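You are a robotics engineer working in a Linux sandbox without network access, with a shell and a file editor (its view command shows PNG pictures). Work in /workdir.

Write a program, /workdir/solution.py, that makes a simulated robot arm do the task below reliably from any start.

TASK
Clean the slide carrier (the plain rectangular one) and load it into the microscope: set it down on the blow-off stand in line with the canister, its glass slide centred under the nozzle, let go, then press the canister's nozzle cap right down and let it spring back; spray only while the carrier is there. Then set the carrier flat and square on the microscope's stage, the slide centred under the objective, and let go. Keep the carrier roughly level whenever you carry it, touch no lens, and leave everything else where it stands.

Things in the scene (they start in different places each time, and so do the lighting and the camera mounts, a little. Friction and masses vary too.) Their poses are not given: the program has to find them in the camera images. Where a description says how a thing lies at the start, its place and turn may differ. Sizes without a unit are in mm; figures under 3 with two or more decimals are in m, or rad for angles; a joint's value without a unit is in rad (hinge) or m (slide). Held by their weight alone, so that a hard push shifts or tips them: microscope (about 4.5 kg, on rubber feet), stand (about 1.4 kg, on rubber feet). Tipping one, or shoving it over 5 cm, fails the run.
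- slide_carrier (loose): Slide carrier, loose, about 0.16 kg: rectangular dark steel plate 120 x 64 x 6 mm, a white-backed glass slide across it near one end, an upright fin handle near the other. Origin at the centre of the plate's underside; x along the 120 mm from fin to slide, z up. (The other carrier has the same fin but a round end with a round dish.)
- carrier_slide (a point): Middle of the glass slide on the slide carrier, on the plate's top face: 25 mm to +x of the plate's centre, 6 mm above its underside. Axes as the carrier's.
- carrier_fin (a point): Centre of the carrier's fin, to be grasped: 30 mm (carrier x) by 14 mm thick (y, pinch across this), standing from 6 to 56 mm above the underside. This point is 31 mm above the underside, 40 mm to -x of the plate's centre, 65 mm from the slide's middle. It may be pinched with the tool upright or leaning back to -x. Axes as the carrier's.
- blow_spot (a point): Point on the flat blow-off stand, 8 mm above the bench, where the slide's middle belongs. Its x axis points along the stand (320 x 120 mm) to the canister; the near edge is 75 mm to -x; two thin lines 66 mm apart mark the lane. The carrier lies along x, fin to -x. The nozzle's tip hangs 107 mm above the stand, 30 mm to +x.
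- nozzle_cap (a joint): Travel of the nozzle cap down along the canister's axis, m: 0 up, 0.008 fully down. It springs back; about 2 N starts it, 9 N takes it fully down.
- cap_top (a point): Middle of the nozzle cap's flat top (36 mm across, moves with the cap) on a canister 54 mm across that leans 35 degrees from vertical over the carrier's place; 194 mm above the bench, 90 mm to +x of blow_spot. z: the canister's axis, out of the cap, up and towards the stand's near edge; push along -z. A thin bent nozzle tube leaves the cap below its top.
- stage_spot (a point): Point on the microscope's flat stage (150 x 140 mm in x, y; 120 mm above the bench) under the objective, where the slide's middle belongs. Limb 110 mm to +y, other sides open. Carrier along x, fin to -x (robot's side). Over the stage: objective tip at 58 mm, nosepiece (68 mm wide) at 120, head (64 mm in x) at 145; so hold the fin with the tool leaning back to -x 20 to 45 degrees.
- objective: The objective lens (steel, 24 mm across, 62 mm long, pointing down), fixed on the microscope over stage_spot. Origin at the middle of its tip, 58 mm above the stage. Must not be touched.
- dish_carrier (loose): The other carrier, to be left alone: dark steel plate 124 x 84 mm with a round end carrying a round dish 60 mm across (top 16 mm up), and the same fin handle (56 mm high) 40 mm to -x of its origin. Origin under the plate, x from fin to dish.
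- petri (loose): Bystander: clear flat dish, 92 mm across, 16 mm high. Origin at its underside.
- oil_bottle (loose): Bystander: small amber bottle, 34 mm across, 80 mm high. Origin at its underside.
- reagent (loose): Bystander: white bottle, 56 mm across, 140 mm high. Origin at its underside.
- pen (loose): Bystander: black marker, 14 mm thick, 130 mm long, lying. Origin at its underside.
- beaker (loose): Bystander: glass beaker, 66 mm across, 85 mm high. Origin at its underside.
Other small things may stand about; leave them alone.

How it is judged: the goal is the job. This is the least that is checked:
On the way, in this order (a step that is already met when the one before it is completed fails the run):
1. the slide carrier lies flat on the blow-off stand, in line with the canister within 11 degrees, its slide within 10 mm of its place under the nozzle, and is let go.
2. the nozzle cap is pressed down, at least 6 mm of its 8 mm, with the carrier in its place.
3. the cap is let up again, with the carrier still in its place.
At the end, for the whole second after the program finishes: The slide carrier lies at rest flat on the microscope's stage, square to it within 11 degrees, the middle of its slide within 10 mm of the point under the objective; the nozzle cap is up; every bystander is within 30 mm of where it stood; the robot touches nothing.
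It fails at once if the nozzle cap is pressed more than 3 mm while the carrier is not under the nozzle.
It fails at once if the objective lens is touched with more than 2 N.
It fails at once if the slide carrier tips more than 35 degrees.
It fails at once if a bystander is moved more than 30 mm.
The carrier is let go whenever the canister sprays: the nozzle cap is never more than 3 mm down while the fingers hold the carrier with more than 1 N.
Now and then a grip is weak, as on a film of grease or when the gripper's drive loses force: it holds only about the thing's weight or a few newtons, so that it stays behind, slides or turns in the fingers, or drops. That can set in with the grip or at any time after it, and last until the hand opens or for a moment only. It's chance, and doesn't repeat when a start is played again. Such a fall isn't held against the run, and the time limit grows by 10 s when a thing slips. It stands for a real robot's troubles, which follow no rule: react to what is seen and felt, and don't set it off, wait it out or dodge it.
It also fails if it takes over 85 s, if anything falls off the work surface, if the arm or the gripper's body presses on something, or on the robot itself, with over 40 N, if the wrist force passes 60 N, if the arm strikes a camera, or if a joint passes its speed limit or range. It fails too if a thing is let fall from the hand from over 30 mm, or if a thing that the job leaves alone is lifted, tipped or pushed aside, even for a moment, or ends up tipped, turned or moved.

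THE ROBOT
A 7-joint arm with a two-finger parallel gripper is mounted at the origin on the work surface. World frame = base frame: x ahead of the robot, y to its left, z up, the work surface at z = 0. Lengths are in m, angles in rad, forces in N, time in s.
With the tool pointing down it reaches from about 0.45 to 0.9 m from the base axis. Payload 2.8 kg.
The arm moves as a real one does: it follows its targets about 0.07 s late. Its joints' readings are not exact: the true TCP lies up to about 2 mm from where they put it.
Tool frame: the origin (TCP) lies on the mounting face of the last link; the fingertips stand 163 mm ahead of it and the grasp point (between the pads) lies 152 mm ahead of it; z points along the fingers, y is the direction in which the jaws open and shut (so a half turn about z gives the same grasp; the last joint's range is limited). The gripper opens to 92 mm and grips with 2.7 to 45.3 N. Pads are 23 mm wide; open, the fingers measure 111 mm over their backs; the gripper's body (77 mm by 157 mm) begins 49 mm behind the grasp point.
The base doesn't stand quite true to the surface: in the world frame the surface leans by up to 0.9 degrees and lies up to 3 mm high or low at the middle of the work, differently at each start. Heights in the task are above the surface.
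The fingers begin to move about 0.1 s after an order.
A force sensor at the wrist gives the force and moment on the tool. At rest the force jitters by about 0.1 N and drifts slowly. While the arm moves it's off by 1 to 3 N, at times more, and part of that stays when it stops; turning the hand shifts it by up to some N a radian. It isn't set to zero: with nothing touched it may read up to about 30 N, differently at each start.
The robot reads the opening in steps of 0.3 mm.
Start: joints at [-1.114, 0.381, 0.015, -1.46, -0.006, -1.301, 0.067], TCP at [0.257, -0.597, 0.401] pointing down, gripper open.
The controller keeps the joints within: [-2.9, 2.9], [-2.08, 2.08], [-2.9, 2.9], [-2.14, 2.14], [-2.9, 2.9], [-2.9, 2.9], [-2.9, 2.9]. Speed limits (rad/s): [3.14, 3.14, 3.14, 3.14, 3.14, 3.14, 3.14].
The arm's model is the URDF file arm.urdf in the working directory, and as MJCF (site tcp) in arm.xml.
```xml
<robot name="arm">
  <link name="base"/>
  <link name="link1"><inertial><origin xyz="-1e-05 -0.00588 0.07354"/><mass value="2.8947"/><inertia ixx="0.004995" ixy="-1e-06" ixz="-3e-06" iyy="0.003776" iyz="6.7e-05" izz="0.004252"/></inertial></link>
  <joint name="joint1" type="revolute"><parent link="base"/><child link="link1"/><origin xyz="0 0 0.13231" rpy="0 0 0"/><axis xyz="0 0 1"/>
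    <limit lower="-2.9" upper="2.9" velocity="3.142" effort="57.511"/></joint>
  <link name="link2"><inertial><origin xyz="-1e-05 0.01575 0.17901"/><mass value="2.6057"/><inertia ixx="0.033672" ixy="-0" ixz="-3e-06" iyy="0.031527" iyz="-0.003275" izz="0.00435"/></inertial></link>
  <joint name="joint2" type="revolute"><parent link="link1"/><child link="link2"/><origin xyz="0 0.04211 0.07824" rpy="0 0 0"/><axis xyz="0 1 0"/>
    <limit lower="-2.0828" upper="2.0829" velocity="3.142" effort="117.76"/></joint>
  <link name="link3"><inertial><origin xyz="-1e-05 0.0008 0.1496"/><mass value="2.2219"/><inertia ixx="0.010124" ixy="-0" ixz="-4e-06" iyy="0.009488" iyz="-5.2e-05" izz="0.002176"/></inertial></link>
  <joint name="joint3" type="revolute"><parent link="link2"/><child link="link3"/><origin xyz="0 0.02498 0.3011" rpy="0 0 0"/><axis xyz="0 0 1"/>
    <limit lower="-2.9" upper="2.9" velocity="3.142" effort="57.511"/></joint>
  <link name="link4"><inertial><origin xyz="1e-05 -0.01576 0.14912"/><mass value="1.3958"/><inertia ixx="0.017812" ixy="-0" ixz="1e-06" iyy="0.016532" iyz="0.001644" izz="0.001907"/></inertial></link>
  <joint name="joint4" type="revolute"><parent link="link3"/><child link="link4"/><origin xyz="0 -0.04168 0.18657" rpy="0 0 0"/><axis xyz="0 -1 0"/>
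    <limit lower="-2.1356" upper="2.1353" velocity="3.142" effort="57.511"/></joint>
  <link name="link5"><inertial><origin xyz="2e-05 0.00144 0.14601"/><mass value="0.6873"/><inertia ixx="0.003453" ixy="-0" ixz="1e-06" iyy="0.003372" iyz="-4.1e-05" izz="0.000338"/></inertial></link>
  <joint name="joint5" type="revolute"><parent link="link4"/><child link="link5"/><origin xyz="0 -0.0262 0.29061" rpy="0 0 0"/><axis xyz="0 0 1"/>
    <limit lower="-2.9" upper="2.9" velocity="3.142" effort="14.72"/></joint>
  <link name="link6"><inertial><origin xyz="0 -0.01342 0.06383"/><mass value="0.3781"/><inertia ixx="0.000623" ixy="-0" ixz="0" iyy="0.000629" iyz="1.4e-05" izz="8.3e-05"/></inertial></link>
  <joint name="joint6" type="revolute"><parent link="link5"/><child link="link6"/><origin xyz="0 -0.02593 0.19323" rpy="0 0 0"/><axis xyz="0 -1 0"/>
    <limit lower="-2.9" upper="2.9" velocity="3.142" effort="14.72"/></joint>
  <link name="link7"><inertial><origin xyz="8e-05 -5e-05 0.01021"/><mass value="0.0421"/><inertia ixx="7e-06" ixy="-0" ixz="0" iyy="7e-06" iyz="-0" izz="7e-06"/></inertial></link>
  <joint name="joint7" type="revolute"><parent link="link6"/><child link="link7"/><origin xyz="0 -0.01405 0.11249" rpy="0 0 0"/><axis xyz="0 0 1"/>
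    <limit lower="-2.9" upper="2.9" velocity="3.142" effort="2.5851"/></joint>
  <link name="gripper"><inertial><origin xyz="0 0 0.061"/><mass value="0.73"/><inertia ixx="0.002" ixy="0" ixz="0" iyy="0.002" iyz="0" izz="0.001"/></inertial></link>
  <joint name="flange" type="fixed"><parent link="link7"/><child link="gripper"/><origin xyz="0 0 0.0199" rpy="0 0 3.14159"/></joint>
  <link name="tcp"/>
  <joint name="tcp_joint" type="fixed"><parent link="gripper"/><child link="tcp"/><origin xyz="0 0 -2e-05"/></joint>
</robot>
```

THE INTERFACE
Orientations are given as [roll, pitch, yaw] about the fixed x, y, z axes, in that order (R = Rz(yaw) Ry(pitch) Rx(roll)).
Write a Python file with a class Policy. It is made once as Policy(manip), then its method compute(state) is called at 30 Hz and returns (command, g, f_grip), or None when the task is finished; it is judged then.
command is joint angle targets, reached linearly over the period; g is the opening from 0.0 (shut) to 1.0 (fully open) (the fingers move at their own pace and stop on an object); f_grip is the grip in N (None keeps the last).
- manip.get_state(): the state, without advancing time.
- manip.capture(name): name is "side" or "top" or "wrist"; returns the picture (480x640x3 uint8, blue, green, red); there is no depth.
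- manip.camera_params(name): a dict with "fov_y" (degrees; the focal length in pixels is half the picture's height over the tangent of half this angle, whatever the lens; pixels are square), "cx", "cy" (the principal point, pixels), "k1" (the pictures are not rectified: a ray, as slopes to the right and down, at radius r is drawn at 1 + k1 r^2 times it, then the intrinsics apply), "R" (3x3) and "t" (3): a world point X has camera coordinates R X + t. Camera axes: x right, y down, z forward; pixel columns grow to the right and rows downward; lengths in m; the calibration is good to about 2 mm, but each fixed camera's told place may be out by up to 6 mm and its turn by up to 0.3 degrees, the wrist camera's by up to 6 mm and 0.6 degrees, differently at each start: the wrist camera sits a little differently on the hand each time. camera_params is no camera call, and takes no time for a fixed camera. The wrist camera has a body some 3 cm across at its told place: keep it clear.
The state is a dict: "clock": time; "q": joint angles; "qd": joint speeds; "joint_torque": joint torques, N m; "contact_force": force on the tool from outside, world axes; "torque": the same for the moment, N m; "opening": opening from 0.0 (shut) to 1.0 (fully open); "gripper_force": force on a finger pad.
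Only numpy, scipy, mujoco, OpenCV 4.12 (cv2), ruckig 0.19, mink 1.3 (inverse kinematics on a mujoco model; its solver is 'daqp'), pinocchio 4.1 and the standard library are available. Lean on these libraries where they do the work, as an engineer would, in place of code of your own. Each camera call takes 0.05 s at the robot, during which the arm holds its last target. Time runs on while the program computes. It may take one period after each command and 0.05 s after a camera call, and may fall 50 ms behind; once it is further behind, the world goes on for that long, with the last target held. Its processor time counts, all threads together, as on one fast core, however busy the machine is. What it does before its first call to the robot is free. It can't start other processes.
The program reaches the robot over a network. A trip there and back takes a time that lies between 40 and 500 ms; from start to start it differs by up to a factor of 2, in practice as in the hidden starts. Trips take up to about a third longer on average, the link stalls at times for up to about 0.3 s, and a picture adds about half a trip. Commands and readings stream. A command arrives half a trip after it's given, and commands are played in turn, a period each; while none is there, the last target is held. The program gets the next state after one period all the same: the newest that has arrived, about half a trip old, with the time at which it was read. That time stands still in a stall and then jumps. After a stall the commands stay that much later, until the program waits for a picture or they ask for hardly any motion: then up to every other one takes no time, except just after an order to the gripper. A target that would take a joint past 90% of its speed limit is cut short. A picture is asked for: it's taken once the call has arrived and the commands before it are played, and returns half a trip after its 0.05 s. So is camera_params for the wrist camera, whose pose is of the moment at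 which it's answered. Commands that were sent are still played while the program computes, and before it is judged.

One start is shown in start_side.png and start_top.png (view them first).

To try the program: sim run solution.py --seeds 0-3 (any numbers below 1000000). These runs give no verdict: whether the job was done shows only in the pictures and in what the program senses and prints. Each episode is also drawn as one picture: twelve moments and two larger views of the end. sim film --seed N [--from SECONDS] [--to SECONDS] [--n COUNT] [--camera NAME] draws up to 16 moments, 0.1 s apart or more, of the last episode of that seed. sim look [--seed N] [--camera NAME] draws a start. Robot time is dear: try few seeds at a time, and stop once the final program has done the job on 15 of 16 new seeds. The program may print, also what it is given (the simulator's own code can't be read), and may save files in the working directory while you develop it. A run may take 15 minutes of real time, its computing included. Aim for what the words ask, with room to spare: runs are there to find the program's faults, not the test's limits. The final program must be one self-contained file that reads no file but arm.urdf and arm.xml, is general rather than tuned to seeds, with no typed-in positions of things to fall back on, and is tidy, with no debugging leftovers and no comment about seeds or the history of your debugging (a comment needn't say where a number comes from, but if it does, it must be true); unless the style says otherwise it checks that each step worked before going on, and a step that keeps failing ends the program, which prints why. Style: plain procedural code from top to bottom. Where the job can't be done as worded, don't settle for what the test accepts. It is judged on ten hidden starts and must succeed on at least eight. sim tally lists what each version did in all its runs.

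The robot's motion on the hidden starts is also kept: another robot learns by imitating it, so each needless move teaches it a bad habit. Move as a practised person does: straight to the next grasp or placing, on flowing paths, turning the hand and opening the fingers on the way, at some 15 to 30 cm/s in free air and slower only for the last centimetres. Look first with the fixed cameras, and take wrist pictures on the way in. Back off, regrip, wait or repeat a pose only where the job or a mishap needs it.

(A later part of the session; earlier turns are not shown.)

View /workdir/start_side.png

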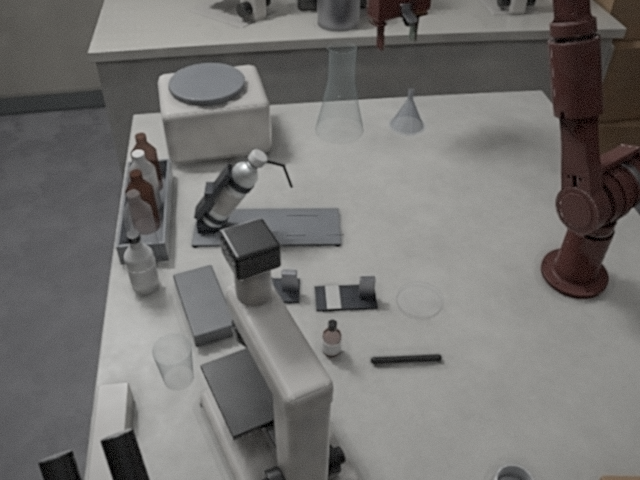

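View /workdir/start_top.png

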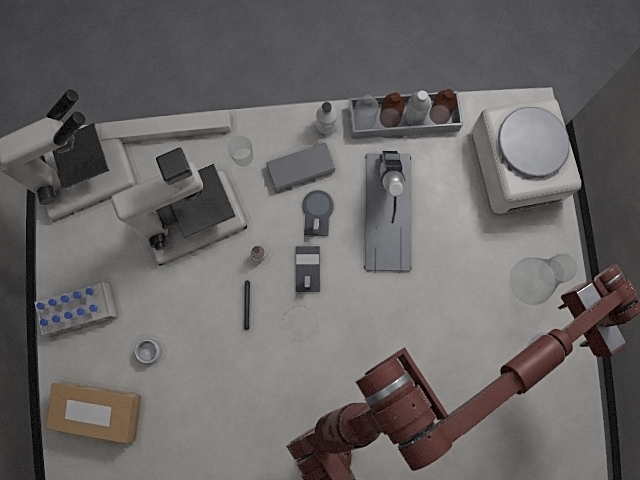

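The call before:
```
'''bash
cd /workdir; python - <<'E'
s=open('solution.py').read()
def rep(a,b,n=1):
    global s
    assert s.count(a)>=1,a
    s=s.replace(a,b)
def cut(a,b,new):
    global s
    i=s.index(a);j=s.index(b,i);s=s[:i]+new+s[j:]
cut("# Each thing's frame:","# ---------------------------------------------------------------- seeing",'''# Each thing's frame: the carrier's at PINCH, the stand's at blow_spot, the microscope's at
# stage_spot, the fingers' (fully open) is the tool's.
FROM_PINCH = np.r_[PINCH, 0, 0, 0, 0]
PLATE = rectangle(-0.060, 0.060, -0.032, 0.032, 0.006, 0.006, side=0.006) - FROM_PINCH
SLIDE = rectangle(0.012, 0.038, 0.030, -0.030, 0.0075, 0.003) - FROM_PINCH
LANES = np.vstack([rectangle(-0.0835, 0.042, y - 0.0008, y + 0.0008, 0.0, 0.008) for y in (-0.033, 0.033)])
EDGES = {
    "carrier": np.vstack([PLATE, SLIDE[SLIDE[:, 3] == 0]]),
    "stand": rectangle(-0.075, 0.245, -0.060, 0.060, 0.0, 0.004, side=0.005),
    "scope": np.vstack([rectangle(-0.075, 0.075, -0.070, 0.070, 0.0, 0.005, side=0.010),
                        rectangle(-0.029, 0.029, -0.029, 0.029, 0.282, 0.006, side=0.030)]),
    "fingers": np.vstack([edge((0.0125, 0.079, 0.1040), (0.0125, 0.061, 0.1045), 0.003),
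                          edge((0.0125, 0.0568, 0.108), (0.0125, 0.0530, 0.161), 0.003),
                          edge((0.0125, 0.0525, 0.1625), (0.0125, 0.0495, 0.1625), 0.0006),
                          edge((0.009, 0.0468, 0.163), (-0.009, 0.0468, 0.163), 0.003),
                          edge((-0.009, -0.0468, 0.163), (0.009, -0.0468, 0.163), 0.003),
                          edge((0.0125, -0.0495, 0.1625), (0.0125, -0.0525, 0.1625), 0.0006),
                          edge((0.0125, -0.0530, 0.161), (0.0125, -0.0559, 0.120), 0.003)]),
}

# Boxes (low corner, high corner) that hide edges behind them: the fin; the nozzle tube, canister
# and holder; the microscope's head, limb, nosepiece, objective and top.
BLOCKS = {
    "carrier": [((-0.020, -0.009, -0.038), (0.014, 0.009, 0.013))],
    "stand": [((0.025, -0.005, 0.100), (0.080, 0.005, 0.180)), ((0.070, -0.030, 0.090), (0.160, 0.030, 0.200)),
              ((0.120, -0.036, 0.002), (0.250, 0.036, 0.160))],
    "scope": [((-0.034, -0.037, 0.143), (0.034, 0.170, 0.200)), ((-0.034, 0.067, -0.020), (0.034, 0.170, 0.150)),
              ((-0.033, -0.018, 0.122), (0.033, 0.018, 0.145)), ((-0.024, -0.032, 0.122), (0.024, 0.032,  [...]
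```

```text
0 [1.0, 0.61, 0.68, 0.79, 0.7, 0.98, 0.96] [ 0.002.005 -0.139] [ 0.44  -0.376 -0.062] [ 0.551  0.232 -0.046] 0.03 0.54
1 [1.0, 0.78, 0.66, 0.8, 1.0, 1.0, 0.98] [-0.0037 19  0.111] [ 0.437 -0.232 -0.186] [0.496 0.238 0.46 ] 0.02 0.54
2 [1.0, 0.73, 0.79, 0.82, 0.71, 0.87, 0.97] [0.000-0.391] [ 0.461 -0.323 -0.33 ] [ 0.467  0.18  -0.005] 0.02 0.45
3 [1.0, 0.7, 0.66, 0.79, 0.57, 0.99, 0.97] [ 0.000.092 -0.017] [ 0.426 -0.185 -0.289] [0.55  0.264 0.285] 0.02 0.54
4 [1.0, 0.7, 0.65, 0.82, 0.91, 0.93, 1.0] [ 0.00025 0.151] [ 0.425 -0.331 -0.273] [ 0.589  0.307 -0.01 ] 0.02 0.44
5 [0.92, 0.8, 0.66, 0.82, 0.98, 1.0, 1.0] [ 0.0015147 -0.297] [ 0.471 -0.163 -0.335] [0.595 0.331 0.1  ] 0.01 0.45
6 [1.0, 0.75, 0.66, 0.81, 0.99, 0.92, 0.98] [ 0.000.098  0.26 ] [ 0.482 -0.25  -0.216] [0.52  0.284 0.157] 0.02 0.46
7 [1.0, 0.76, 0.66, 0.8, 0.97, 0.97, 0.98] [-0.001.081 -0.117] [ 0.476 -0.157 -0.016] [0.537 0.238 0.076] 0.02 0.44
8 [1.0, 0.8, 0.64, 0.8, 1.0, 1.0, 0.96] [-0.0022  2 -0.32 ] [ 0.485 -0.248 -0.207] [0.587 0.318 0.379] 0.02 0.47
9 [1.0, 0.75, 0.67, 0.81, 0.72, 0.98, 0.98] [ 0.000.011 -0.679] [ 0.475 -0.213  0.019] [0.492 0.221 0.383] 0.01 0.37
10 [1.0, 0.75, 0.7, 0.78, 1.0, 0.9, 0.97] [-0.0034032 -0.385] [ 0.502 -0.228 -0.016] [0.496 0.284 0.017] 0.01 0.37
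11 [1.0, 0.78, 0.76, 0.8, 1.0, 0.93, 0.98] [0.001452] [ 0.399 -0.269 -0.296] [ 0.435  0.279 -0.027] 0.01 0.48
12 [1.0, 0.65, 0.65, 0.78, 0.57, 0.99, 0.92] [ 0. .035 0.301] [ 0.465 -0.166 -0.307] [0.499 0.267 0.04 ] 0.02 0.49
13 [1.0, 0.73, 0.59, 0.8, 0.58, 0.78, 0.98] [ 0.0012  0.32 ] [ 0.449 -0.225 -0.352] [0.487 0.307 0.09 ] 0.02 0.47
14 [1.0, 0.77, 0.67, 0.81, 0.97, 1.0, 1.0] [ 0.001.099 -0.296] [ 0.417 -0.341 -0.054] [0.608 0.295 0.427] 0.01 0.5
15 [1.0, 0.59, 0.63, 0.75, 0.98, 1.0, 0.97] [-0.00133 0.701] [ 0.452 -0.342 -0.2  ] [ 0.592  0.338 -0.026] 0.01 0.47
16 [1.0, 0.67, 0.68, 0.8, 0.7, 0.99, 0.96] [-0.00162 0.466] [ 0.451 -0.326 -0.009] [0.615 0.262 0.139] 0.01 0.46
17 [1.0, 0.7, 0.64, 0.8, 0.68, 1.0, 0.97] [-0.001 044  0.255] [ 0.492 -0.199 -0.084] [0.604 0.295 0.151] 0.02 0.39
18 [1.0, 0.75, 0.69, 0.79, 0.99, 0.95, 0.96] [ 0.0-0.08   0.08 ] [ 0.47  -0.33  -0.114] [ 0.525  0.257 -0.003] 0.01 0.37
19 [1.0, 0.68, 0.64, 0.79, 0.94, 0.95, 0.97] [-0.0-0.04  -0.304] [ 0.498 -0.328 -0.135] [ 0.566  0.259 -0.011] 0.02 0.4
20 [1.0, 0.68, 0.68, 0.8, 1.0, 0.83, 0.95] [ 0.000.146 -0.541] [ 0.48  -0.356  0.052] [0.467 0.291 0.241] 0.01 0.46
21 [1.0, 0.75, 0.61, 0.79, 0.88, 0.83, 0.95] [ 0.0-0.135 -0.291] [ 0.52  -0.291 -0.293] [ 0.641  0.21  -0.001] 0.02 0.49
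22 [1.0, 0.7, 0.66, 0.81, 0.81, 0.91, 0.97] [ 0.000.055 -0.43 ] [ 0.493 -0.241  0.006] [0.555 0.282 0.312] 0.02 0.43
23 [1.0, 0.68, 0.66, 0.76, 0.97, 0.97, 0.96] [ 0.0-0.095 -0.37 ] [ 0.437 -0.341 -0.26 ] [0.546 0.286 0.007] 0.02 0.43
[-0.0001  0.001   0.0017  0.0016 -0.0009 -0.0019] 
0 [ 0.66  0.   -0.16  0.44 -0.38 -0.05  0.55  0.23 -0.05] stopped: spray went wrong 4 times T=26.8 grasps=5 spin=0 v=1.0 a=6 {}
1 [ 0.58 -0.12  0.1   0.44 -0.24 -0.16  0.49  0.24  0.47] stopped: spray went wrong 4 times T=27.5 grasps=5 spin=3 v=1.8 a=23 {}
2 [ 0.6  -0.11 -0.37  0.46 -0.33 -0.31  0.46  0.18  0.  ] stopped: spray went wrong 4 times T=26.4 grasps=5 spin=3 v=1.8 a=21 {}
3 [ 0.68 -0.09  0.    0.43 -0.19 -0.26  0.55  0.26  0.31] stopped: spray went wrong 4 times T=26.4 grasps=5 spin=0 v=1.3 a=8 {}
4 [ 0.51  0.11  0.16  0.42 -0.33 -0.26  0.58  0.31  0.  ] stopped: spray went wrong 4 times T=26.2 grasps=5 spin=0 v=1.0 a=9 {}
5 [ 0.57  0.13 -0.31  0.47 -0.17 -0.31  0.59  0.33  0.1 ] stopped: spray went wrong 4 times T=26.8 grasps=5 spin=0 v=1.2 a=6 {}
6 [ 0.66 -0.09  0.26  0.48 -0.25 -0.21  0.52  0.28  0.16] stopped: spray went wrong 4 times T=26.6 grasps=5 spin=3 v=1.8 a=22 {}
7 [ 0.52  0.08 -0.1   0.48 -0.16  0.    0.54  0.24  0.05] stopped: the arm cannot reach [ 0.344 -0.171  0.095] on its way T=6.3 grasps=1 spin=0 v=1.4 a=5 {'h_body-m_stage': (7, 3.9)}
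8 [ 0.67 -0.09 -0.37  0.48 -0.25 -0.21  0.58  0.32  0.37] stopped: spray went wrong 4 times T=27.5 grasps=5 spin=3 v=1.8 a=22 {}
9 [ 0.7  -0.03 -0.68  0.48 -0.21  0.    0.49  0.22  0.37] stopped: spray went wrong 4 times T=28.2 grasps=5 spin=3 v=1.8 a=23 {}
10 [ 0.52  0.02 -0.37  0.5  -0.23  0.    0.49  0.28  0.  ] stopped: spray went wrong 4 times T=26.2 grasps=5 spin=0 v=1.5 a=7 {}
11 [ 0.54  0.03  0.26  0.4  -0.27 -0.31  0.43  0.28 -0.05] stopped: spray went wrong 4 times T=28.0 grasps=5 spin=3 v=1.8 a=23 {}
12 [ 0.54  0.05  0.31  0.47 -0.17 -0.31  0.5   0.27  0.05] stopped: spray went wrong 4 times T=25.2 grasps=5 spin=0 v=1.2 a=6 {}
13 [ 0.64  0.13  0.37  0.45 -0.23 -0.37  0.48  0.3   0.05] stopped: spray went wrong 4 times T=27.1 grasps=5 spin=0 v=1.0 a=6 {}
14 [ 0.63  0.09 -0.26  0.42 -0.34 -0.05  0.6   0.3   0.42] stopped: spray went wrong 4 times T=28.5 grasps=5 spin=3 v=1.8 a=20 {}
15 [ 0.49  0.16  0.68  0.44 -0.34 -0.21  0.59  0.34  0.  ] stopped: spray went wrong 4 times T=27.2 grasps=5 spin=0 v=1.0 a=7 {}
16 [ 0.51  0.08  0.47  0.45 -0.33  0.    0.61  0.26  0.16] stopped: spray went wrong 4 times T=26.5 grasps=5 spin=0 v=1.0 a=6 {}
17 [ 0.54 -0.03  0.26  0.49 -0.2  -0.1   0.6   0.29  0.16] stopped: spray went wrong 4 times T=25.6 grasps=5 spin=0 v=1.3 a=9 {}
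18 [ 0.57 -0.08  0.    0.47 -0.33 -0.1   0.52  0.26  0.  ] stopped: spray went wrong 4 times T=25.8 grasps=5 spin=0 v=1.0 a=5 {}
19 [ 0.52 -0.05 -0.31  0.5  -0.33 -0.16  0.57  0.26 -0.05] stopped: spray went wrong 4 times T=25.2 grasps=5 spin=0 v=1.2 a=5 {}
20 [ 0.64 -0.16 -0.52  0.48 -0.36  0.05  0.47  0.29  0.26] stopped: spray went wrong 4 times T=25.8 grasps=5 spin=0 v=1.4 a=6 {}
21 [ 0.59 -0.15 -0.37  0.52 -0.29 -0.31  0.64  0.21  0.  ] stopped: spray went wrong 4 times T=24.6 grasps=5 spin=0 v=1.3 a=5 {}
22 [ 0.5  -0.07 -0.42  0.49 -0.24  0.    0.55  0.28  0.37] stopped: spray went wrong 4 times T=26.8 grasps=5 spin=3 v=1.8 a=21 {}
23 [ 0.49 -0.11 -0.37  0.43 -0.34 -0.26  0.54  0.29  0.05] stopped: spray went wrong 4 times T=26.9 grasps=5 spin=3 v=1.8 a=21 {}
mean [25.7569  4.8333  0.375   1.4209 12.1778  0.    ] max [28.5     5.      1.      1.8233 22.9761  0.    ]
{'c_plate-s_tube1': 17, 'h_cam-s_tube1': 19, 'h_cam-s_tube2': 19, 'h_body-s_cap': 24, 'h_body-s_can': 28, 'h_fing-s_tube1': 17, 'h_body-m_stage': 7, 'c_plate-m_base': 22}
0 [ 0.62  0.07  0.06  0.48 -0.32 -0.35  0.43  0.31  0.43] stopped: spray went wrong 4 times T=27.4 grasps=5 spin=3 v=1.8 a=21 {}
1 [ 0.63 -0.04  0.7   0.44 -0.28 -0.36  0.46  0.29  0.29] stopped: spray went wrong 4 times T=27.5 grasps=5 spin=3 v=1.8 a=23 {}
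2 [ 0.65  0.   -0.27  0.52 -0.23 -0.1   0.58  0.24  0.01] stopped: spray went wrong 4 times T=26.9 grasps=5 spin=3 v=1.8 a=21 {}
3 [ 0.54  0.12 -0.62  0.51 -0.33 -0.11  0.45  0.31  0.37] stopped: spray went wrong 4 times T=28.5 grasps=5 spin=3 v=1.8 a=20 {}
4 [ 0.58 -0.1  -0.57  0.44 -0.35 -0.18  0.6   0.22 -0.03] stopped: spray went wrong 4 times T=27.2 grasps=5 spin=3 v=1.8 a=21 {}
5 [ 0.51  0.04  0.6   0.47 -0.31 -0.09  0.47  0.33  0.14] stopped: spray went wrong 4 times T=25.5 grasps=5 spin=0 v=1.0 a=5 {}
6 [ 0.7  -0.02  0.36  0.46 -0.17 -0.16  0.52  0.28  0.48] stopped: spray went wrong 4 times T=25.8 grasps=5 spin=0 v=1.1 a=7 {}
7 [ 0.7  -0.13  0.32  0.46 -0.26 -0.04  0.52  0.3   0.32] stopped: spray went wrong 4 times T=27.4 grasps=5 spin=3 v=1.8 a=22 {}
8 [ 0.61 -0.02  0.6   0.5  -0.27 -0.27  0.6   0.33  0.08] stopped: spray went wrong 4 times T=27.3 grasps=5 spin=3 v=1.8 a=22 {}
9 [ 0.67  0.01 -0.3   0.51 -0.33 -0.32  0.49  0.27  0.24] stopped: spray went wrong 4 times T=26.0 grasps=5 spin=0 v=0.9 a=5 {}
10 [ 0.49 -0.05 -0.59  0.45 -0.18 -0.35  0.61  0.25  0.39] stopped: spray went wrong 4 times T=25.6 grasps=5 spin=0 v=1.7 a=7 {}
11 [ 0.5  -0.04 -0.1   0.48 -0.32 -0.07  0.63  0.2   0.41] stopped: spray went wrong 4 times T=25.9 grasps=5 spin=0 v=1.2 a=5 {}
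12 [ 0.68 -0.   -0.22  0.46 -0.16 -0.04  0.5   0.22  0.41] stopped: spray went wrong 4 times T=28.3 grasps=5 spin=3 v=1.8 a=22 {}
13 [ 0.7   0.14  0.35  0.52 -0.31 -0.29  0.62  0.31  0.3 ] stopped: spray went wrong 4 times T=26.6 grasps=5 spin=0 v=0.9 a=5 {}
14 [ 0.58  0.13  0.09  0.51 -0.32 -0.31  0.57  0.29  0.03] stopped: spray went wrong 4 times T=26.4 grasps=5 spin=0 v=0.9 a=5 {}
15 [ 0.62 -0.17  0.38  0.47 -0.34 -0.15  0.54  0.19  0.47] stopped: spray went wrong 4 times T=24.8 grasps=5 spin=0 v=1.2 a=5 {}
16 [ 0.62  0.03  0.65  0.52 -0.25 -0.24  0.47  0.29  0.05] stopped: spray went wrong 4 times T=27.6 grasps=5 spin=3 v=1.8 a=22 {}
17 [ 0.65 -0.14 -0.15  0.41 -0.27 -0.06  0.47  0.24 -0.03] stopped: spray went wrong 4 times T=27.6 grasps=5 spin=3 v=1.8 a=23 {}
18 [ 0.59 -0.    0.41  0.48 -0.27 -0.3   0.57  0.23  0.32] stopped: spray went wrong 4 times T=27.5 grasps=5 spin=3 v=1.8 a=23 {}
19 [ 0.67 -0.04 -0.24  0.46 -0.2  -0.12  0.57  0.33 -0.02] stopped: spray went wrong 4 times T=26.5 grasps=5 spin=0 v=1.3 a=7 {}
20 [ 0.65  0.09  0.42  0.52 -0.2  -0.17  0.52  0.32 -0.01] stopped: spray went wrong 4 times T=26.6 grasps=5 spin=0 v=1.0 a=8 {}
21 [ 0.51 -0.04 -0.7   0.44 -0.2  -0.28  0.51  0.25  0.23] stopped: spray went wrong 4 times T=25.1 grasps=5 spin=0 v=1.6 a=7 {}
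22 [ 0.68 -0.03  0.67  0.49 -0.19 -0.31  0.58  0.31  0.47] stopped: spray went wrong 4 times T=26.2 grasps=5 spin=0 v=1.2 a=8 {}
23 [ 0.64 -0.07  0.37  0.52 -0.27 -0.05  0.63  0.26  0.41] stopped: spray went wrong 4 times T=25.1 grasps=5 spin=0 v=1.2 a=5 {}
24 [ 0.58  0.02 -0.53  0.47 -0.36 -0.21  0.45  0.26  0.17] stopped: spray went wrong 4 times T=28.0 grasps=5 spin=3 v=1.8 a=20 {}
25 [ 0.65  0.02  0.46  0.52 -0.23 -0.02  0.62  0.27 -0.04] stopped: spray went wrong 4 times T=26.3 grasps=5 spin=0 v=1.1 a=7 {}
26 [ 0.66 -0.03  0.12  0.47 -0.2   0.05  0.51  0.21  0.15] stopped: spray went wrong 4 times T=27.9 grasps=5 spin=3 v=1.8 a=22 {}
27 [ 0.6   0.13 -0.58  0.42 -0.22 -0.25  0.47  0.32  0.24] stopped: spray went wrong 4 times T=27.2 grasps=5 spin=0 v=1.3 a=8 {}
28 [ 0.7  -0.1   0.02  0.49 -0.31 -0.3   0.58  0.24  0.12] stopped: spray went wrong 4 times T=26.7 grasps=5 spin=3 v=1.8 a=21 {}
29 [ 0.61 -0.17  0.3   0.4  -0.34  0.    0.6   0.27  0.06] stopped: spray went wrong 4 times T=25.9 grasps=5 spin=0 v=1.0 a=6 {}
30 [ 0.69 -0.06 -0.37  0.42 -0.25 -0.08  0.46  0.23  0.33] stopped: spray went wrong 4 times T=28.4 grasps=5 spin=3 v=1.8 a=23 {}
31 [ 0.62 -0.11  0.67  0.5  -0.25 -0.17  0.49  0.19 -0.05] stopped: spray went wrong 4 times T=26.3 grasps=5 spin=3 v=1.8 a=21 {}
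32 [ 0.65 -0.14 -0.21  0.41 -0.28 -0.2   0.48  0.3   0.29] stopped: spray went wrong 4 times T=26.1 grasps=5 spin=0 v=1.2 a=8 {}
33 [ 0.68  0.1  -0.15  0.46 -0.28 -0.35  0.47  0.33  0.03] stopped: spray went wrong 4 times T=27.3 grasps=5 spin=0 v=1.0 a=8 {}
34 [ 0.69  0.1  -0.45  0.46 -0.19 -0.08  0.61  0.3   0.31] stopped: spray went wrong 4 times T=27.3 grasps=5 spin=0 v=1.3 a=7 {}
35 [ 0.51 -0.17 -0.25  0.49 -0.36 -0.19  0.52  0.21  0.45] stopped: spray went wrong 4 times T=26.4 grasps=5 spin=3 v=1.8 a=19 {}
36 [ 0.65  0.15  0.1   0.52 -0.32 -0.02  0.47  0.27  0.46] stopped: spray went wrong 4 times T=28.6 grasps=5 spin=3 v=1.8 a=20 {}
37 [ 0.63 -0.03  0.16  0.42 -0.25 -0.14  0.57  0.3  -0.  ] stopped: spray went wrong 4 times T=26.3 grasps=5 spin=0 v=1.1 a=8 {}
38 [ 0.54  0.06  0.27  0.49 -0.25 -0.06  0.54  0.25  0.09] stopped: spray went wrong 4 times T=27.6 grasps=5 spin=3 v=1.8 a=21 {}
39 [ 0.7  -0.04 -0.47  0.49 -0.19 -0.09  0.51  0.27  0.24] stopped: spray went wrong 4 times T=26.6 grasps=5 spin=0 v=1.4 a=8 {}
40 [ 0.5   0.09  0.45  0.46 -0.2  -0.28  0.45  0.27  0.04] stopped: spray went wrong 4 times T=27.8 grasps=5 spin=3 v=1.8 a=22 {}
41 [ 0.57  0.04  0.25  0.45 -0.31 -0.25  0.51  0.27  0.23] stopped: spray went wrong 4 times T=27.8 grasps=5 spin=3 v=1.8 a=21 {}
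42 [ 0.61  0.03  0.16  0.47 -0.29 -0.11  0.56  0.23  0.1 ] stopped: spray went wrong 4 times T=27.7 grasps=5 spin=3 v=1.8 a=21 {}
43 [ 0.68  0.14 -0.33  0.45 -0.25  0.04  0.52  0.31 -0.02] stopped: spray went wrong 4 times T=27.7 grasps=5 spin=0 v=1.3 a=9 {}
44 [ 0.62  0.    0.47  0.4  -0.27 -0.29  0.64  0.32  0.46] stopped: spray went wrong 4 times T=25.7 grasps=5 spin=0 v=1.1 a=8 {}
45 [ 0.53 -0.07  0.1   0.48 -0.32  0.02  0.52  0.3   0.21] stopped: spray went wrong 4 times T=25.6 grasps=5 spin=0 v=1.0 a=6 {}
46 [ 0.65 -0.01  0.7   0.42 -0.38 -0.19  0.59  0.28  0.12] stopped: spray went wrong 4 times T=25.9 grasps=5 spin=0 v=1.0 a=6 {}
47 [ 0.55  0.07  0.1   0.51 -0.31 -0.16  0.56  0.3   0.02] stopped: spray went wrong 4 times T=25.9 grasps=5 spin=0 v=0.9 a=5 {}
48 [ 0.57 -0.1  -0.31  0.42 -0.2  -0.36  0.51  0.26  0.06] stopped: spray went wrong 4 times T=25.8 grasps=5 spin=0 v=1.4 a=9 {}
49 [ 0.51  0.02  0.33  0.52 -0.29 -0.21  0.56  0.29  0.3 ] stopped: spray went wrong 4 times T=25.3 grasps=5 spin=0 v=0.9 a=5 {}
50 [ 0.49  0.07  0.25  0.49 -0.27 -0.07  0.5   0.32  0.08] stopped: spray went wrong 4 times T=25.7 grasps=5 spin=0 v=1.1 a=6 {}
51 [ 0.53 -0.03 -0.17  0.48 -0.23 -0.12  0.45  0.29 -0.06] stopped: spray went wrong 4 times T=27.1 grasps=5 spin=3 v=1.8 a=22 {}
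52 [ 0.52  0.08  0.24  0.41 -0.28 -0.11  0.51  0.29  0.06] stopped: spray went wrong 4 times T=26.7 grasps=5 spin=0 v=1.1 a=9 {}
53 [ 0.61 -0.02 -0.39  0.43 -0.17 -0.36  0.47  0.22  0.34] stopped: spray went wrong 4 times T=26.8 grasps=5 spin=3 v=1.9 a=21 {}
54 [ 0.68  0.12 -0.59  0.44 -0.3  -0.16  0.53  0.31  0.03] stopped: spray went wrong 4 times T=27.7 grasps=5 spin=0 v=1.2 a=9 {}
55 [ 0.59 -0.13 -0.19  0.4  -0.31 -0.2   0.64  0.19  0.36] stopped: spray went wrong 4 times T=25.9 grasps=5 spin=0 v=1.2 a=9 {}
56 [ 0.7  -0.16 -0.61  0.45 -0.33 -0.25  0.52  0.33  0.19] stopped: spray went wrong 4 times T=27.6 grasps=5 spin=3 v=1.8 a=21 {}
57 [ 0.54  0.07 -0.03  0.4  -0.23 -0.28  0.55  0.31  0.12] stopped: spray went wrong 4 times T=26.5 grasps=5 spin=0 v=1.3 a=9 {}
58 [ 0.52 -0.1  -0.07  0.42 -0.36 -0.06  0.61  0.32  0.22] stopped: spray went wrong 4 times T=25.7 grasps=5 spin=0 v=1.2 a=6 {}
59 [ 0.61  0.03  0.5   0.49 -0.29 -0.16  0.47  0.33  0.05] stopped: spray went wrong 4 times T=25.6 grasps=5 spin=0 v=1.0 a=6 {}
60 [ 0.7   0.09 -0.53  0.46 -0.19 -0.15  0.64  0.29  0.43] stopped: spray went wrong 4 times T=27.3 grasps=5 spin=0 v=1.3 a=7 {}
61 [ 0.68 -0.13  0.02  0.42 -0.24 -0.26  0.51  0.21  0.35] stopped: spray went wrong 4 times T=28.0 grasps=5 spin=3 v=1.8 a=23 {}
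62 [ 0.62 -0.05  0.33  0.5  -0.36  0.01  0.6   0.21  0.1 ] stopped: spray went wrong 4 times T=26.0 grasps=5 spin=0 v=1.0 a=5 {}
< truncated lines 115-146 >
...0.22  0.64  0.21 -0.01] stopped: spray went wrong 4 times T=27.9 grasps=5 spin=3 v=1.8 a=21 {}
95 [ 0.5   0.02 -0.11  0.47 -0.16 -0.04  0.53  0.21  0.09] stopped: spray went wrong 4 times T=25.9 grasps=5 spin=0 v=1.5 a=7 {}
96 [ 0.61  0.05 -0.19  0.49 -0.32 -0.16  0.6   0.29  0.39] stopped: spray went wrong 4 times T=26.0 grasps=5 spin=0 v=1.0 a=5 {}
97 [ 0.62 -0.14  0.13  0.42 -0.22 -0.37  0.6   0.18  0.27] stopped: spray went wrong 4 times T=25.9 grasps=5 spin=0 v=1.2 a=7 {}
98 [ 0.62  0.1  -0.51  0.47 -0.21 -0.01  0.62  0.3   0.13] stopped: spray went wrong 4 times T=27.0 grasps=5 spin=0 v=1.4 a=9 {}
99 [ 0.68 -0.06  0.23  0.41 -0.28 -0.24  0.43  0.26  0.14] stopped: spray went wrong 4 times T=28.3 grasps=5 spin=3 v=1.8 a=23 {}
mean [26.715   5.      0.4     1.4163 12.6265  0.    ] max [28.6333  5.      1.      1.8543 23.3926  0.    ]
{'c_plate-s_tube1': 17, 'h_cam-s_tube1': 11, 'h_cam-s_tube2': 11, 'h_fing-s_tube1': 17, 'h_body-s_can': 10, 'h_body-s_cap': 17, 'h_body-m_stage': 8, 'a_fore-m_cube': 29}
0 [ 0.67 -0.03  0.07  0.46 -0.17 -0.31  0.63  0.23  0.17] stopped: spray went wrong 4 times T=25.5 grasps=5 spin=0 v=1.1 a=6 {}
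1 [ 0.7   0.07  0.06  0.43 -0.32 -0.05  0.49  0.26  0.47] stopped: spray went wrong 4 times T=28.5 grasps=5 spin=3 v=1.8 a=20 {}
2 [ 0.66  0.03  0.58  0.43 -0.34  0.04  0.54  0.2   0.28] stopped: spray went wrong 4 times T=26.8 grasps=5 spin=0 v=1.0 a=6 {}
3 [ 0.62 -0.08  0.48  0.4  -0.26 -0.18  0.44  0.28  0.4 ] stopped: spray went wrong 4 times T=27.9 grasps=5 spin=3 v=1.8 a=23 {}
4 [ 0.66 -0.11  0.42  0.46 -0.27 -0.05  0.46  0.31  0.31] stopped: spray went wrong 4 times T=27.3 grasps=5 spin=3 v=1.8 a=22 {}
5 [ 0.55 -0.17  0.2   0.42 -0.36 -0.01  0.62  0.32  0.19] stopped: spray went wrong 4 times T=25.3 grasps=5 spin=0 v=1.1 a=6 {}
6 [ 0.67  0.12  0.22  0.51 -0.28 -0.12  0.44  0.29  0.44] stopped: spray went wrong 4 times T=28.5 grasps=5 spin=3 v=1.8 a=20 {}
7 [ 0.53 -0.05 -0.26  0.43 -0.21 -0.28  0.61  0.19  0.39] stopped: spray went wrong 4 times T=25.7 grasps=5 spin=0 v=1.3 a=8 {}
8 [ 0.57  0.01 -0.43  0.49 -0.23 -0.19  0.62  0.28  0.38] stopped: spray went wrong 4 times T=27.6 grasps=5 spin=3 v=1.8 a=22 {}
9 [ 0.64 -0.13 -0.17  0.52 -0.33 -0.26  0.45  0.22  0.35] stopped: spray went wrong 4 times T=26.3 grasps=5 spin=3 v=1.8 a=20 {}
10 [ 0.57 -0.02 -0.19  0.45 -0.23 -0.18  0.56  0.31  0.33] stopped: spray went wrong 4 times T=26.1 grasps=5 spin=0 v=1.3 a=8 {}
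11 [ 0.7   0.09  0.41  0.41 -0.33 -0.25  0.5   0.23  0.25] stopped: spray went wrong 4 times T=28.7 grasps=5 spin=3 v=1.8 a=21 {}
12 [ 0.6  -0.1  -0.51  0.49 -0.25  0.02  0.58  0.26 -0.02] stopped: spray went wrong 4 times T=27.0 grasps=5 spin=3 v=1.8 a=21 {}
13 [ 0.7  -0.04 -0.29  0.46 -0.2  -0.25  0.6   0.26  0.02] stopped: spray went wrong 4 times T=26.6 grasps=5 spin=0 v=1.2 a=7 {}
14 [ 0.68 -0.04  0.66  0.51 -0.35 -0.06  0.47  0.24  0.07] stopped: spray went wrong 4 times T=27.5 grasps=5 spin=3 v=1.8 a=19 {}
15 [ 0.71 -0.08  0.49  0.49 -0.28 -0.28  0.62  0.18  0.1 ] stopped: spray went wrong 4 times T=27.6 grasps=5 spin=3 v=1.8 a=21 {}
16 [ 0.59 -0.05 -0.03  0.48 -0.2  -0.11  0.51  0.3  -0.05] stopped: spray went wrong 4 times T=25.9 grasps=5 spin=0 v=1.3 a=8 {}
17 [ 0.68  0.07  0.14  0.42 -0.33 -0.13  0.51  0.31  0.27] stopped: spray went wrong 4 times T=28.4 grasps=5 spin=3 v=1.8 a=21 {}
18 [ 0.66  0.    0.16  0.44 -0.2  -0.26  0.45  0.33  0.23] stopped: spray went wrong 4 times T=26.5 grasps=5 spin=0 v=1.1 a=7 {}
19 [ 0.52 -0.   -0.5   0.4  -0.34 -0.09  0.55  0.21  0.45] stopped: spray went wrong 4 times T=27.7 grasps=5 spin=3 v=1.8 a=21 {}
20 [ 0.52 -0.05 -0.57  0.52 -0.2  -0.09  0.61  0.33 -0.05] stopped: spray went wrong 4 times T=25.7 grasps=5 spin=0 v=1.8 a=8 {}
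21 [ 0.63  0.03 -0.65  0.47 -0.32 -0.26  0.49  0.2   0.34] stopped: spray went wrong 4 times T=28.2 grasps=5 spin=3 v=1.8 a=20 {}
22 [ 0.54 -0.03 -0.05  0.45 -0.23 -0.3   0.51  0.18 -0.02] stopped: spray went wrong 4 times T=27.4 grasps=5 spin=3 v=1.8 a=23 {}
23 [ 0.69  0.04 -0.54  0.42 -0.29 -0.23  0.62  0.25 -0.02] stopped: spray went wrong 4 times T=27.2 grasps=5 spin=0 v=1.2 a=9 {}
24 [ 0.67  0.09  0.58  0.41 -0.28 -0.33  0.57  0.28 -0.04] stopped: spray went wrong 4 times T=27.1 grasps=5 spin=0 v=1.0 a=7 {}
25 [ 0.6  -0.03  0.11  0.49 -0.37 -0.3   0.49  0.27  0.24] stopped: spray went wrong 4 times T=25.5 grasps=5 spin=0 v=0.9 a=5 {}
26 [ 0.63 -0.09 -0.14  0.52 -0.28 -0.02  0.44  0.24  0.24] stopped: spray went wrong 4 times T=27.0 grasps=5 spin=3 v=1.8 a=20 {}
27 [ 0.67 -0.11  0.18  0.43 -0.32 -0.02  0.59  0.2   0.38] stopped: spray went wrong 4 times T=27.5 grasps=5 spin=3 v=1.8 a=20 {}
28 [ 0.63 -0.01 -0.65  0.51 -0.26 -0.24  0.47  0.26  0.14] stopped: spray went wrong 4 times T=27.0 grasps=5 spin=3 v=1.8 a=21 {}
29 [ 0.53 -0.02 -0.08  0.5  -0.37 -0.02  0.6   0.33  0.3 ] stopped: spray went wrong 4 times T=26.1 grasps=5 spin=0 v=1.0 a=5 {}
30 [ 0.58 -0.13  0.65  0.48 -0.29 -0.09  0.47  0.24  0.23] stopped: spray went wrong 4 times T=26.7 grasps=5 spin=3 v=1.8 a=21 {}
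31 [ 0.53 -0.01 -0.16  0.49 -0.19 -0.22  0.63  0.31  0.47] stopped: spray went wrong 4 times T=25.8 grasps=5 spin=0 v=1.3 a=7 {}
32 [ 0.71 -0.04 -0.28  0.48 -0.32 -0.33  0.53  0.28  0.15] stopped: spray went wrong 4 times T=27.2 grasps=5 spin=3 v=1.8 a=21 {}
33 [ 0.63 -0.08  0.3   0.5  -0.27 -0.26  0.49  0.33  0.46] stopped: spray went wrong 4 times T=26.4 grasps=5 spin=3 v=1.8 a=21 {}
34 [ 0.53  0.03 -0.65  0.43 -0.31 -0.14  0.52  0.24  0.47] stopped: spray went wrong 4 times T=27.8 grasps=5 spin=3 v=1.8 a=21 {'h_body-m_stage': (8, 4.1)}
35 [ 0.64 -0.02 -0.12  0.41 -0.33  0.05  0.59  0.32 -0.03] stopped: spray went wrong 4 times T=26.7 grasps=5 spin=0 v=1.2 a=6 {}
36 [ 0.52 -0.08 -0.11  0.49 -0.31 -0.15  0.49  0.24  0.23] stopped: spray went wrong 4 times T=26.9 grasps=5 spin=3 v=1.8 a=20 {}
37 [ 0.51 -0.04 -0.51  0.46 -0.2  -0.1   0.55  0.32  0.05] stopped: spray went wrong 4 times T=25.8 grasps=5 spin=0 v=1.7 a=7 {}
38 [ 0.65  0.15  0.37  0.42 -0.22 -0.2   0.49  0.33  0.08] stopped: spray went wrong 4 times T=27.3 grasps=5 spin=0 v=1.1 a=8 {}
39 [ 0.69  0.13  0.57  0.49 -0.22 -0.03  0.49  0.28  0.37] stopped: spray went wrong 4 times T=28.4 grasps=5 spin=3 v=1.8 a=21 {}
40 [ 0.49 -0.07  0.39  0.41 -0.3  -0.18  0.62  0.25  0.08] stopped: spray went wrong 4 times T=25.6 grasps=5 spin=0 v=1.1 a=9 {}
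41 [ 0.54  0.02  0.39  0.4  -0.34 -0.24  0.54  0.24  0.42] stopped: spray went wrong 4 times T=27.5 grasps=5 spin=3 v=1.8 a=22 {}
42 [ 0.57 -0.06  0.3   0.41 -0.31 -0.26  0.59  0.24 -0.01] stopped: spray went wrong 4 times T=26.0 grasps=5 spin=0 v=1.1 a=9 {}
43 [ 0.6  -0.01  0.52  0.44 -0.22 -0.14  0.62  0.3   0.16] stopped: spray went wrong 4 times T=26.1 grasps=5 spin=0 v=1.1 a=8 {}
44 [ 0.58  0.06 -0.24  0.42 -0.28 -0.15  0.52  0.28  0.21] stopped: spray went wrong 4 times T=26.8 grasps=5 spin=0 v=1.2 a=9 {}
45 [ 0.66 -0.   -0.38  0.52 -0.18 -0.07  0.58  0.3   0.25] stopped: spray went wrong 4 times T=27.7 grasps=5 spin=3 v=1.8 a=22 {}
46 [ 0.6   0.14 -0.37  0.47 -0.27 -0.28  0.52  0.32  0.15] stopped: spray went wrong 4 times T=27.3 grasps=5 spin=0 v=1.1 a=8 {}
47 [ 0.68  0.13  0.18  0.49 -0.27 -0.04  0.51  0.27  0.14] stopped: spray went wrong 4 times T=28.5 grasps=5 spin=3 v=1.8 a=21 {}
48 [ 0.58 -0.01 -0.45  0.52 -0.22 -0.02  0.62  0.22  0.47] stopped: spray went wrong 4 times T=27.4 grasps=5 spin=3 v=1.8 a=21 {}
49 [ 0.54 -0.16  0.38  0.5  -0.3  -0.08  0.48  0.24  0.15] stopped: spray went wrong 4 times T=26.3 grasps=5 spin=3 v=1.8 a=20 {}
50 [ 0.57  0.02  0.57  0.52 -0.33 -0.3   0.5   0.19  0.29] stopped: spray went wrong 4 times T=26.8 grasps=5 spin=3 v=1.8 a=20 {}
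51 [ 0.51  0.    0.5   0.51 -0.17  0.02  0.56  0.26 -0.04] stopped: spray went wrong 4 times T=25.6 grasps=5 spin=0 v=1.3 a=9 {}
52 [ 0.55  0.03  0.47  0.45 -0.38 -0.28  0.59  0.21  0.05] stopped: spray went wrong 4 times T=25.8 grasps=5 spin=0 v=1.0 a=5 {}
53 [ 0.54 -0.01 -0.56  0.43 -0.25 -0.15  0.53  0.27  0.38] stopped: spray went wrong 4 times T=26.3 grasps=5 spin=0 v=1.6 a=8 {}
54 [ 0.53  0.1   0.39  0.51 -0.22 -0.29  0.57  0.31  0.44] stopped: spray went wrong 4 times T=27.8 grasps=5 spin=3 v=1.8 a=23 {}
55 [ 0.52 -0.01 -0.2   0.43 -0.31  0.03  0.51  0.23  0.33] stopped: spray went wrong 4 times T=27.4 grasps=5 spin=3 v=1.8 a=21 {}
56 [ 0.7  -0.02  0.32  0.47 -0.24 -0.1   0.52  0.32  0.39] stopped: spray went wrong 4 times T=26.6 grasps=5 spin=0 v=1.1 a=9 {}
57 [ 0.54  0.08  0.29  0.45 -0.32 -0.1   0.63  0.31  0.09] stopped: spray went wrong 4 times T=27.9 grasps=5 spin=3 v=1.8 a=21 {}
58 [ 0.51 -0.02 -0.55  0.49 -0.34 -0.02  0.6   0.23  0.12] stopped: spray went wrong 4 times T=26.2 grasps=5 spin=0 v=1.4 a=5 {}
59 [ 0.52  0.03  0.45  0.47 -0.24 -0.13  0.45  0.28  0.35] stopped: spray went wrong 4 times T=27.4 grasps=5 spin=3 v=1.8 a=22 {}
60 [ 0.56 -0.06 -0.43  0.4  -0.31  0.02  0.6   0.24  0.4 ] stopped: spray went wrong 4 times T=27.4 grasps=5 spin=3 v=1.8 a=21 {}
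61 [ 0.54 -0.03  0.31  0.52 -0.2  -0.18  0.49  0.33  0.15] stopped: spray went wrong 4 times T=26.9 grasps=5 spin=3 v=1.8 a=23 {}
62 [ 0.7  -0.01 -0.63  0.46 -0.25  0.    0.54  0.19  0.44] stopped: spray went wrong 4 times T=28.1 grasps=5 spin=3 v=1.8 a=21 {}
63 [ 0.51  0.07 -0.22  0.5  -0.21  0.04  0.43  0.25  0.09] stopped: spray went wrong 4 times T=27.6 grasps=5 spin=3 v=1.8 a=21 {}
64 [ 0.53  0.04 -0.33  0.51 -0.19 -0.21  0.58  0.32  0.02] stopped: spray went wrong 4 times T=26.2 grasps=5 spin=0 v=1.4 a=8 {}
65 [ 0.54 -0.06 -0.52  0.42 -0.3  -0.36  0.52  0.19  0.07] stopped: spray went wrong 4 times T=26.0 grasps=5 spin=0 v=1.4 a=8 {}
66 [ 0.5   0.08 -0.36  0.46 -0.23 -0.23  0.63  0.32  0.11] stopped: spray went wrong 4 times T=26.6 grasps=5 spin=0 v=1.4 a=7 {}
67 [ 0.64 -0.1   0.13  0.44 -0.25  0.05  0.49  0.25  0.28] stopped: spray went wrong 4 times T=26.8 grasps=5 spin=3 v=1.8 a=21 {}
68 [ 0.67  0.14  0.64  0.47 -0.23 -0.32  0.46  0.34  0.38] stopped: spray went wrong 4 times T=27.2 grasps=5 spin=0 v=0.9 a=7 {}
69 [ 0.68 -0.04 -0.49  0.45 -0.21 -0.1   0.55  0.29  0.11] stopped: spray went wrong 4 times T=26.6 grasps=5 spin=0 v=1.4 a=8 {}
70 [ 0.71  0.    0.59  0.4  -0.24 -0.27  0.64  0.21  0.11] stopped: spray went wrong 4 times T=26.9 grasps=5 spin=0 v=1.3 a=9 {}
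71 [ 0.59 -0.01 -0.25  0.5  -0.35 -0.28  0.51  0.32  0.12] stopped: spray went wrong 4 times T=25.7 grasps=5 spin=0 v=0.9 a=5 {}
72 [ 0.57 -0.13 -0.06  0.5  -0.37 -0.28  0.61  0.28  0.22] stopped: spray went wrong 4 times T=25.5 grasps=5 spin=0 v=0.9 a=5 {}
73 [ 0.7   0.05 -0.27  0.52 -0.25 -0.13  0.64  0.32  0.48] stopped: spray went wrong 4 times T=27.5 grasps=5 spin=3 v=1.8 a=20 {}
74 [ 0.59  0.03 -0.56  0.48 -0.3  -0.03  0.46  0.25  0.39] stopped: spray went wrong 4 times T=27.9 grasps=5 spin=3 v=1.8 a=20 {}
75 [ 0.66  0.1  -0.29  0.44 -0.17 -0.09  0.51  0.26  0.36] stopped: spray went wrong 4 times T=27.1 grasps=5 spin=0 v=1.3 a=9 {}
76 [ 0.66 -0.05  0.36  0.43 -0.24 -0.15  0.55  0.21  0.11] stopped: spray went wrong 4 times T=26.4 grasps=5 spin=0 v=1.1 a=8 {}
77 [ 0.63 -0.02 -0.61  0.47 -0.37 -0.12  0.48  0.21  0.44] stopped: spray went wrong 4 times T=27.9 grasps=5 spin=3 v=1.8 a=20 {}
78 [ 0.61  0.08 -0.3   0.45 -0.19 -0.24  0.5   0.28  0.08] stopped: spray went wrong 4 times T=25.9 grasps=5 spin=0 v=1.1 a=7 {}
79 [ 0.59  0.06 -0.37  0.52 -0.26  0.04  0.58  0.27  0.19] stopped: spray went wrong 4 times T=26.6 grasps=5 spin=0 v=1.3 a=5 {}
80 [ 0.56  0.08 -0.47  0.48 -0.16 -0.12  0.52  0.32 -0.05] stopped: spray went wrong 4 times T=26.5 grasps=5 spin=0 v=1.5 a=7 {}
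81 [ 0.68 -0.07 -0.41  0.45 -0.19 -0.23  0.48  0.32 -0.02] stopped: spray went wrong 4 times T=25.6 grasps=5 spin=0 v=1.2 a=7 {}
82 [ 0.5  -0.09  0.08  0.5  -0.23 -0.11  0.49  0.2  -0.04] stopped: spray went wrong 4 times T=25.8 grasps=5 spin=3 v=1.8 a=21 {}
83 [ 0.5  -0.01 -0.44  0.45 -0.33 -0.24  0.53  0.31  0.29] stopped: spray went wrong 4 times T=27.6 grasps=5 spin=3 v=1.8 a=21 {}
84 [ 0.52 -0.05 -0.1   0.52 -0.33 -0.13  0.55  0.24  0.35] stopped: spray went wrong 4 times T=25.8 grasps=5 spin=0 v=1.0 a=5 {}
85 [ 0.67 -0.03  0.37  0.5  -0.24 -0.13  0.6   0.33  0.44] stopped: spray went wrong 4 times T=26.8 grasps=5 spin=3 v=1.8 a=21 {}
86 [ 0.56 -0.01 -0.42  0.43 -0.18 -0.25  0.64  0.23  0.08] stopped: spray went wrong 4 times T=26.1 grasps=5 spin=0 v=1.4 a=9 {}
87 [ 0.67  0.05 -0.13  0.43 -0.18  0.02  0.46  0.25  0.17] stopped: spray went wrong 4 times T=28.8 grasps=5 spin=3 v=1.8 a=23 {}
88 [ 0.64 -0.12  0.36  0.5  -0.24 -0.28  0.6   0.25  0.42] stopped: spray went wrong 4 times T=27.1 grasps=5 spin=3 v=1.8 a=23 {}
89 [ 0.7  -0.1  -0.51  0.47 -0.26 -0.19  0.57  0.19  0.21] stopped: spray went wrong 4 times T=26.9 grasps=5 spin=3 v=1.8 a=22 {}
90 [ 0.5  -0.04  0.17  0.45 -0.26 -0.21  0.53  0.29  0.37] stopped: spray went wrong 4 times T=25.7 grasps=5 spin=0 v=1.1 a=8 {}
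91 [ 0.68  0.13  0.69  0.5  -0.38 -0.35  0.54  0.27  0.27] stopped: spray went wrong 4 times T=26.7 grasps=5 spin=0 v=0.9 a=5 {}
92 [ 0.63 -0.11 -0.21  0.44 -0.27  0.05  0.58  0.19  0.43] stopped: spray went wrong 4 times T=27.3 grasps=5 spin=3 v=1.8 a=21 {}
93 [ 0.68 -0.12 -0.56  0.47 -0.23 -0.2   0.59  0.27  0.47] stopped: spray went wrong 4 times T=26.2 grasps=5 spin=0 v=1.4 a=8 {}
94 [ 0.6   0.02  0.05  0.44 -0.17 -0.13  0.62  0.33  0.43] stopped: spray went wrong 4 times T=26.3 grasps=5 spin=0 v=1.2 a=8 {}
95 [ 0.64  0.12 -0.55  0.44 -0.26 -0.04  0.58  0.33  0.2 ] stopped: spray went wrong 4 times T=27.5 grasps=5 spin=0 v=1.3 a=9 {}
96 [ 0.53  0.12 -0.1   0.46 -0.36 -0.14  0.5   0.31  0.19] stopped: spray went wrong 4 times T=27.1 grasps=5 spin=0 v=1.0 a=5 {}
97 [ 0.53 -0.14 -0.21  0.44 -0.28 -0.22  0.59  0.3  -0.05] stopped: spray went wrong 4 times T=25.4 grasps=5 spin=0 v=1.4 a=8 {}
98 [ 0.71  0.04 -0.15  0.44 -0.21 -0.06  0.62  0.29  0.26] stopped: spray went wrong 4 times T=27.1 grasps=5 spin=0 v=1.2 a=8 {}
99 [ 0.66 -0.02  0.64  0.44 -0.37  0.03  0.59  0.24  0.41] stopped: spray went wrong 4 times T=26.5 grasps=5 spin=0 v=1.0 a=6 {}
mean [26.855   5.      0.48    1.4911 13.9198  0.    ] max [28.7667  5.      1.      1.82   23.4518  0.    ]
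{'c_plate-s_tube1': 16, 'h_cam-s_tube1': 11, 'h_cam-s_tube2': 11, 'h_fing-s_tube1': 17, 'h_body-m_stage': 8, 'a_fore-m_cube': 14, 'c_plate-m_base': 23, 'h_body-s_cap': 24, 'h_body-s_can': 25}
  return _methods._mean(a, axis=axis, dtype=dtype,
  ret = ret.dtype.type(ret / rcount)
  return _methods._mean(a, axis=axis, dtype=dtype,
  ret = ret.dtype.type(ret / rcount)
  return _methods._mean(a, axis=axis, dtype=dtype,
  ret = ret.dtype.type(ret / rcount)
```

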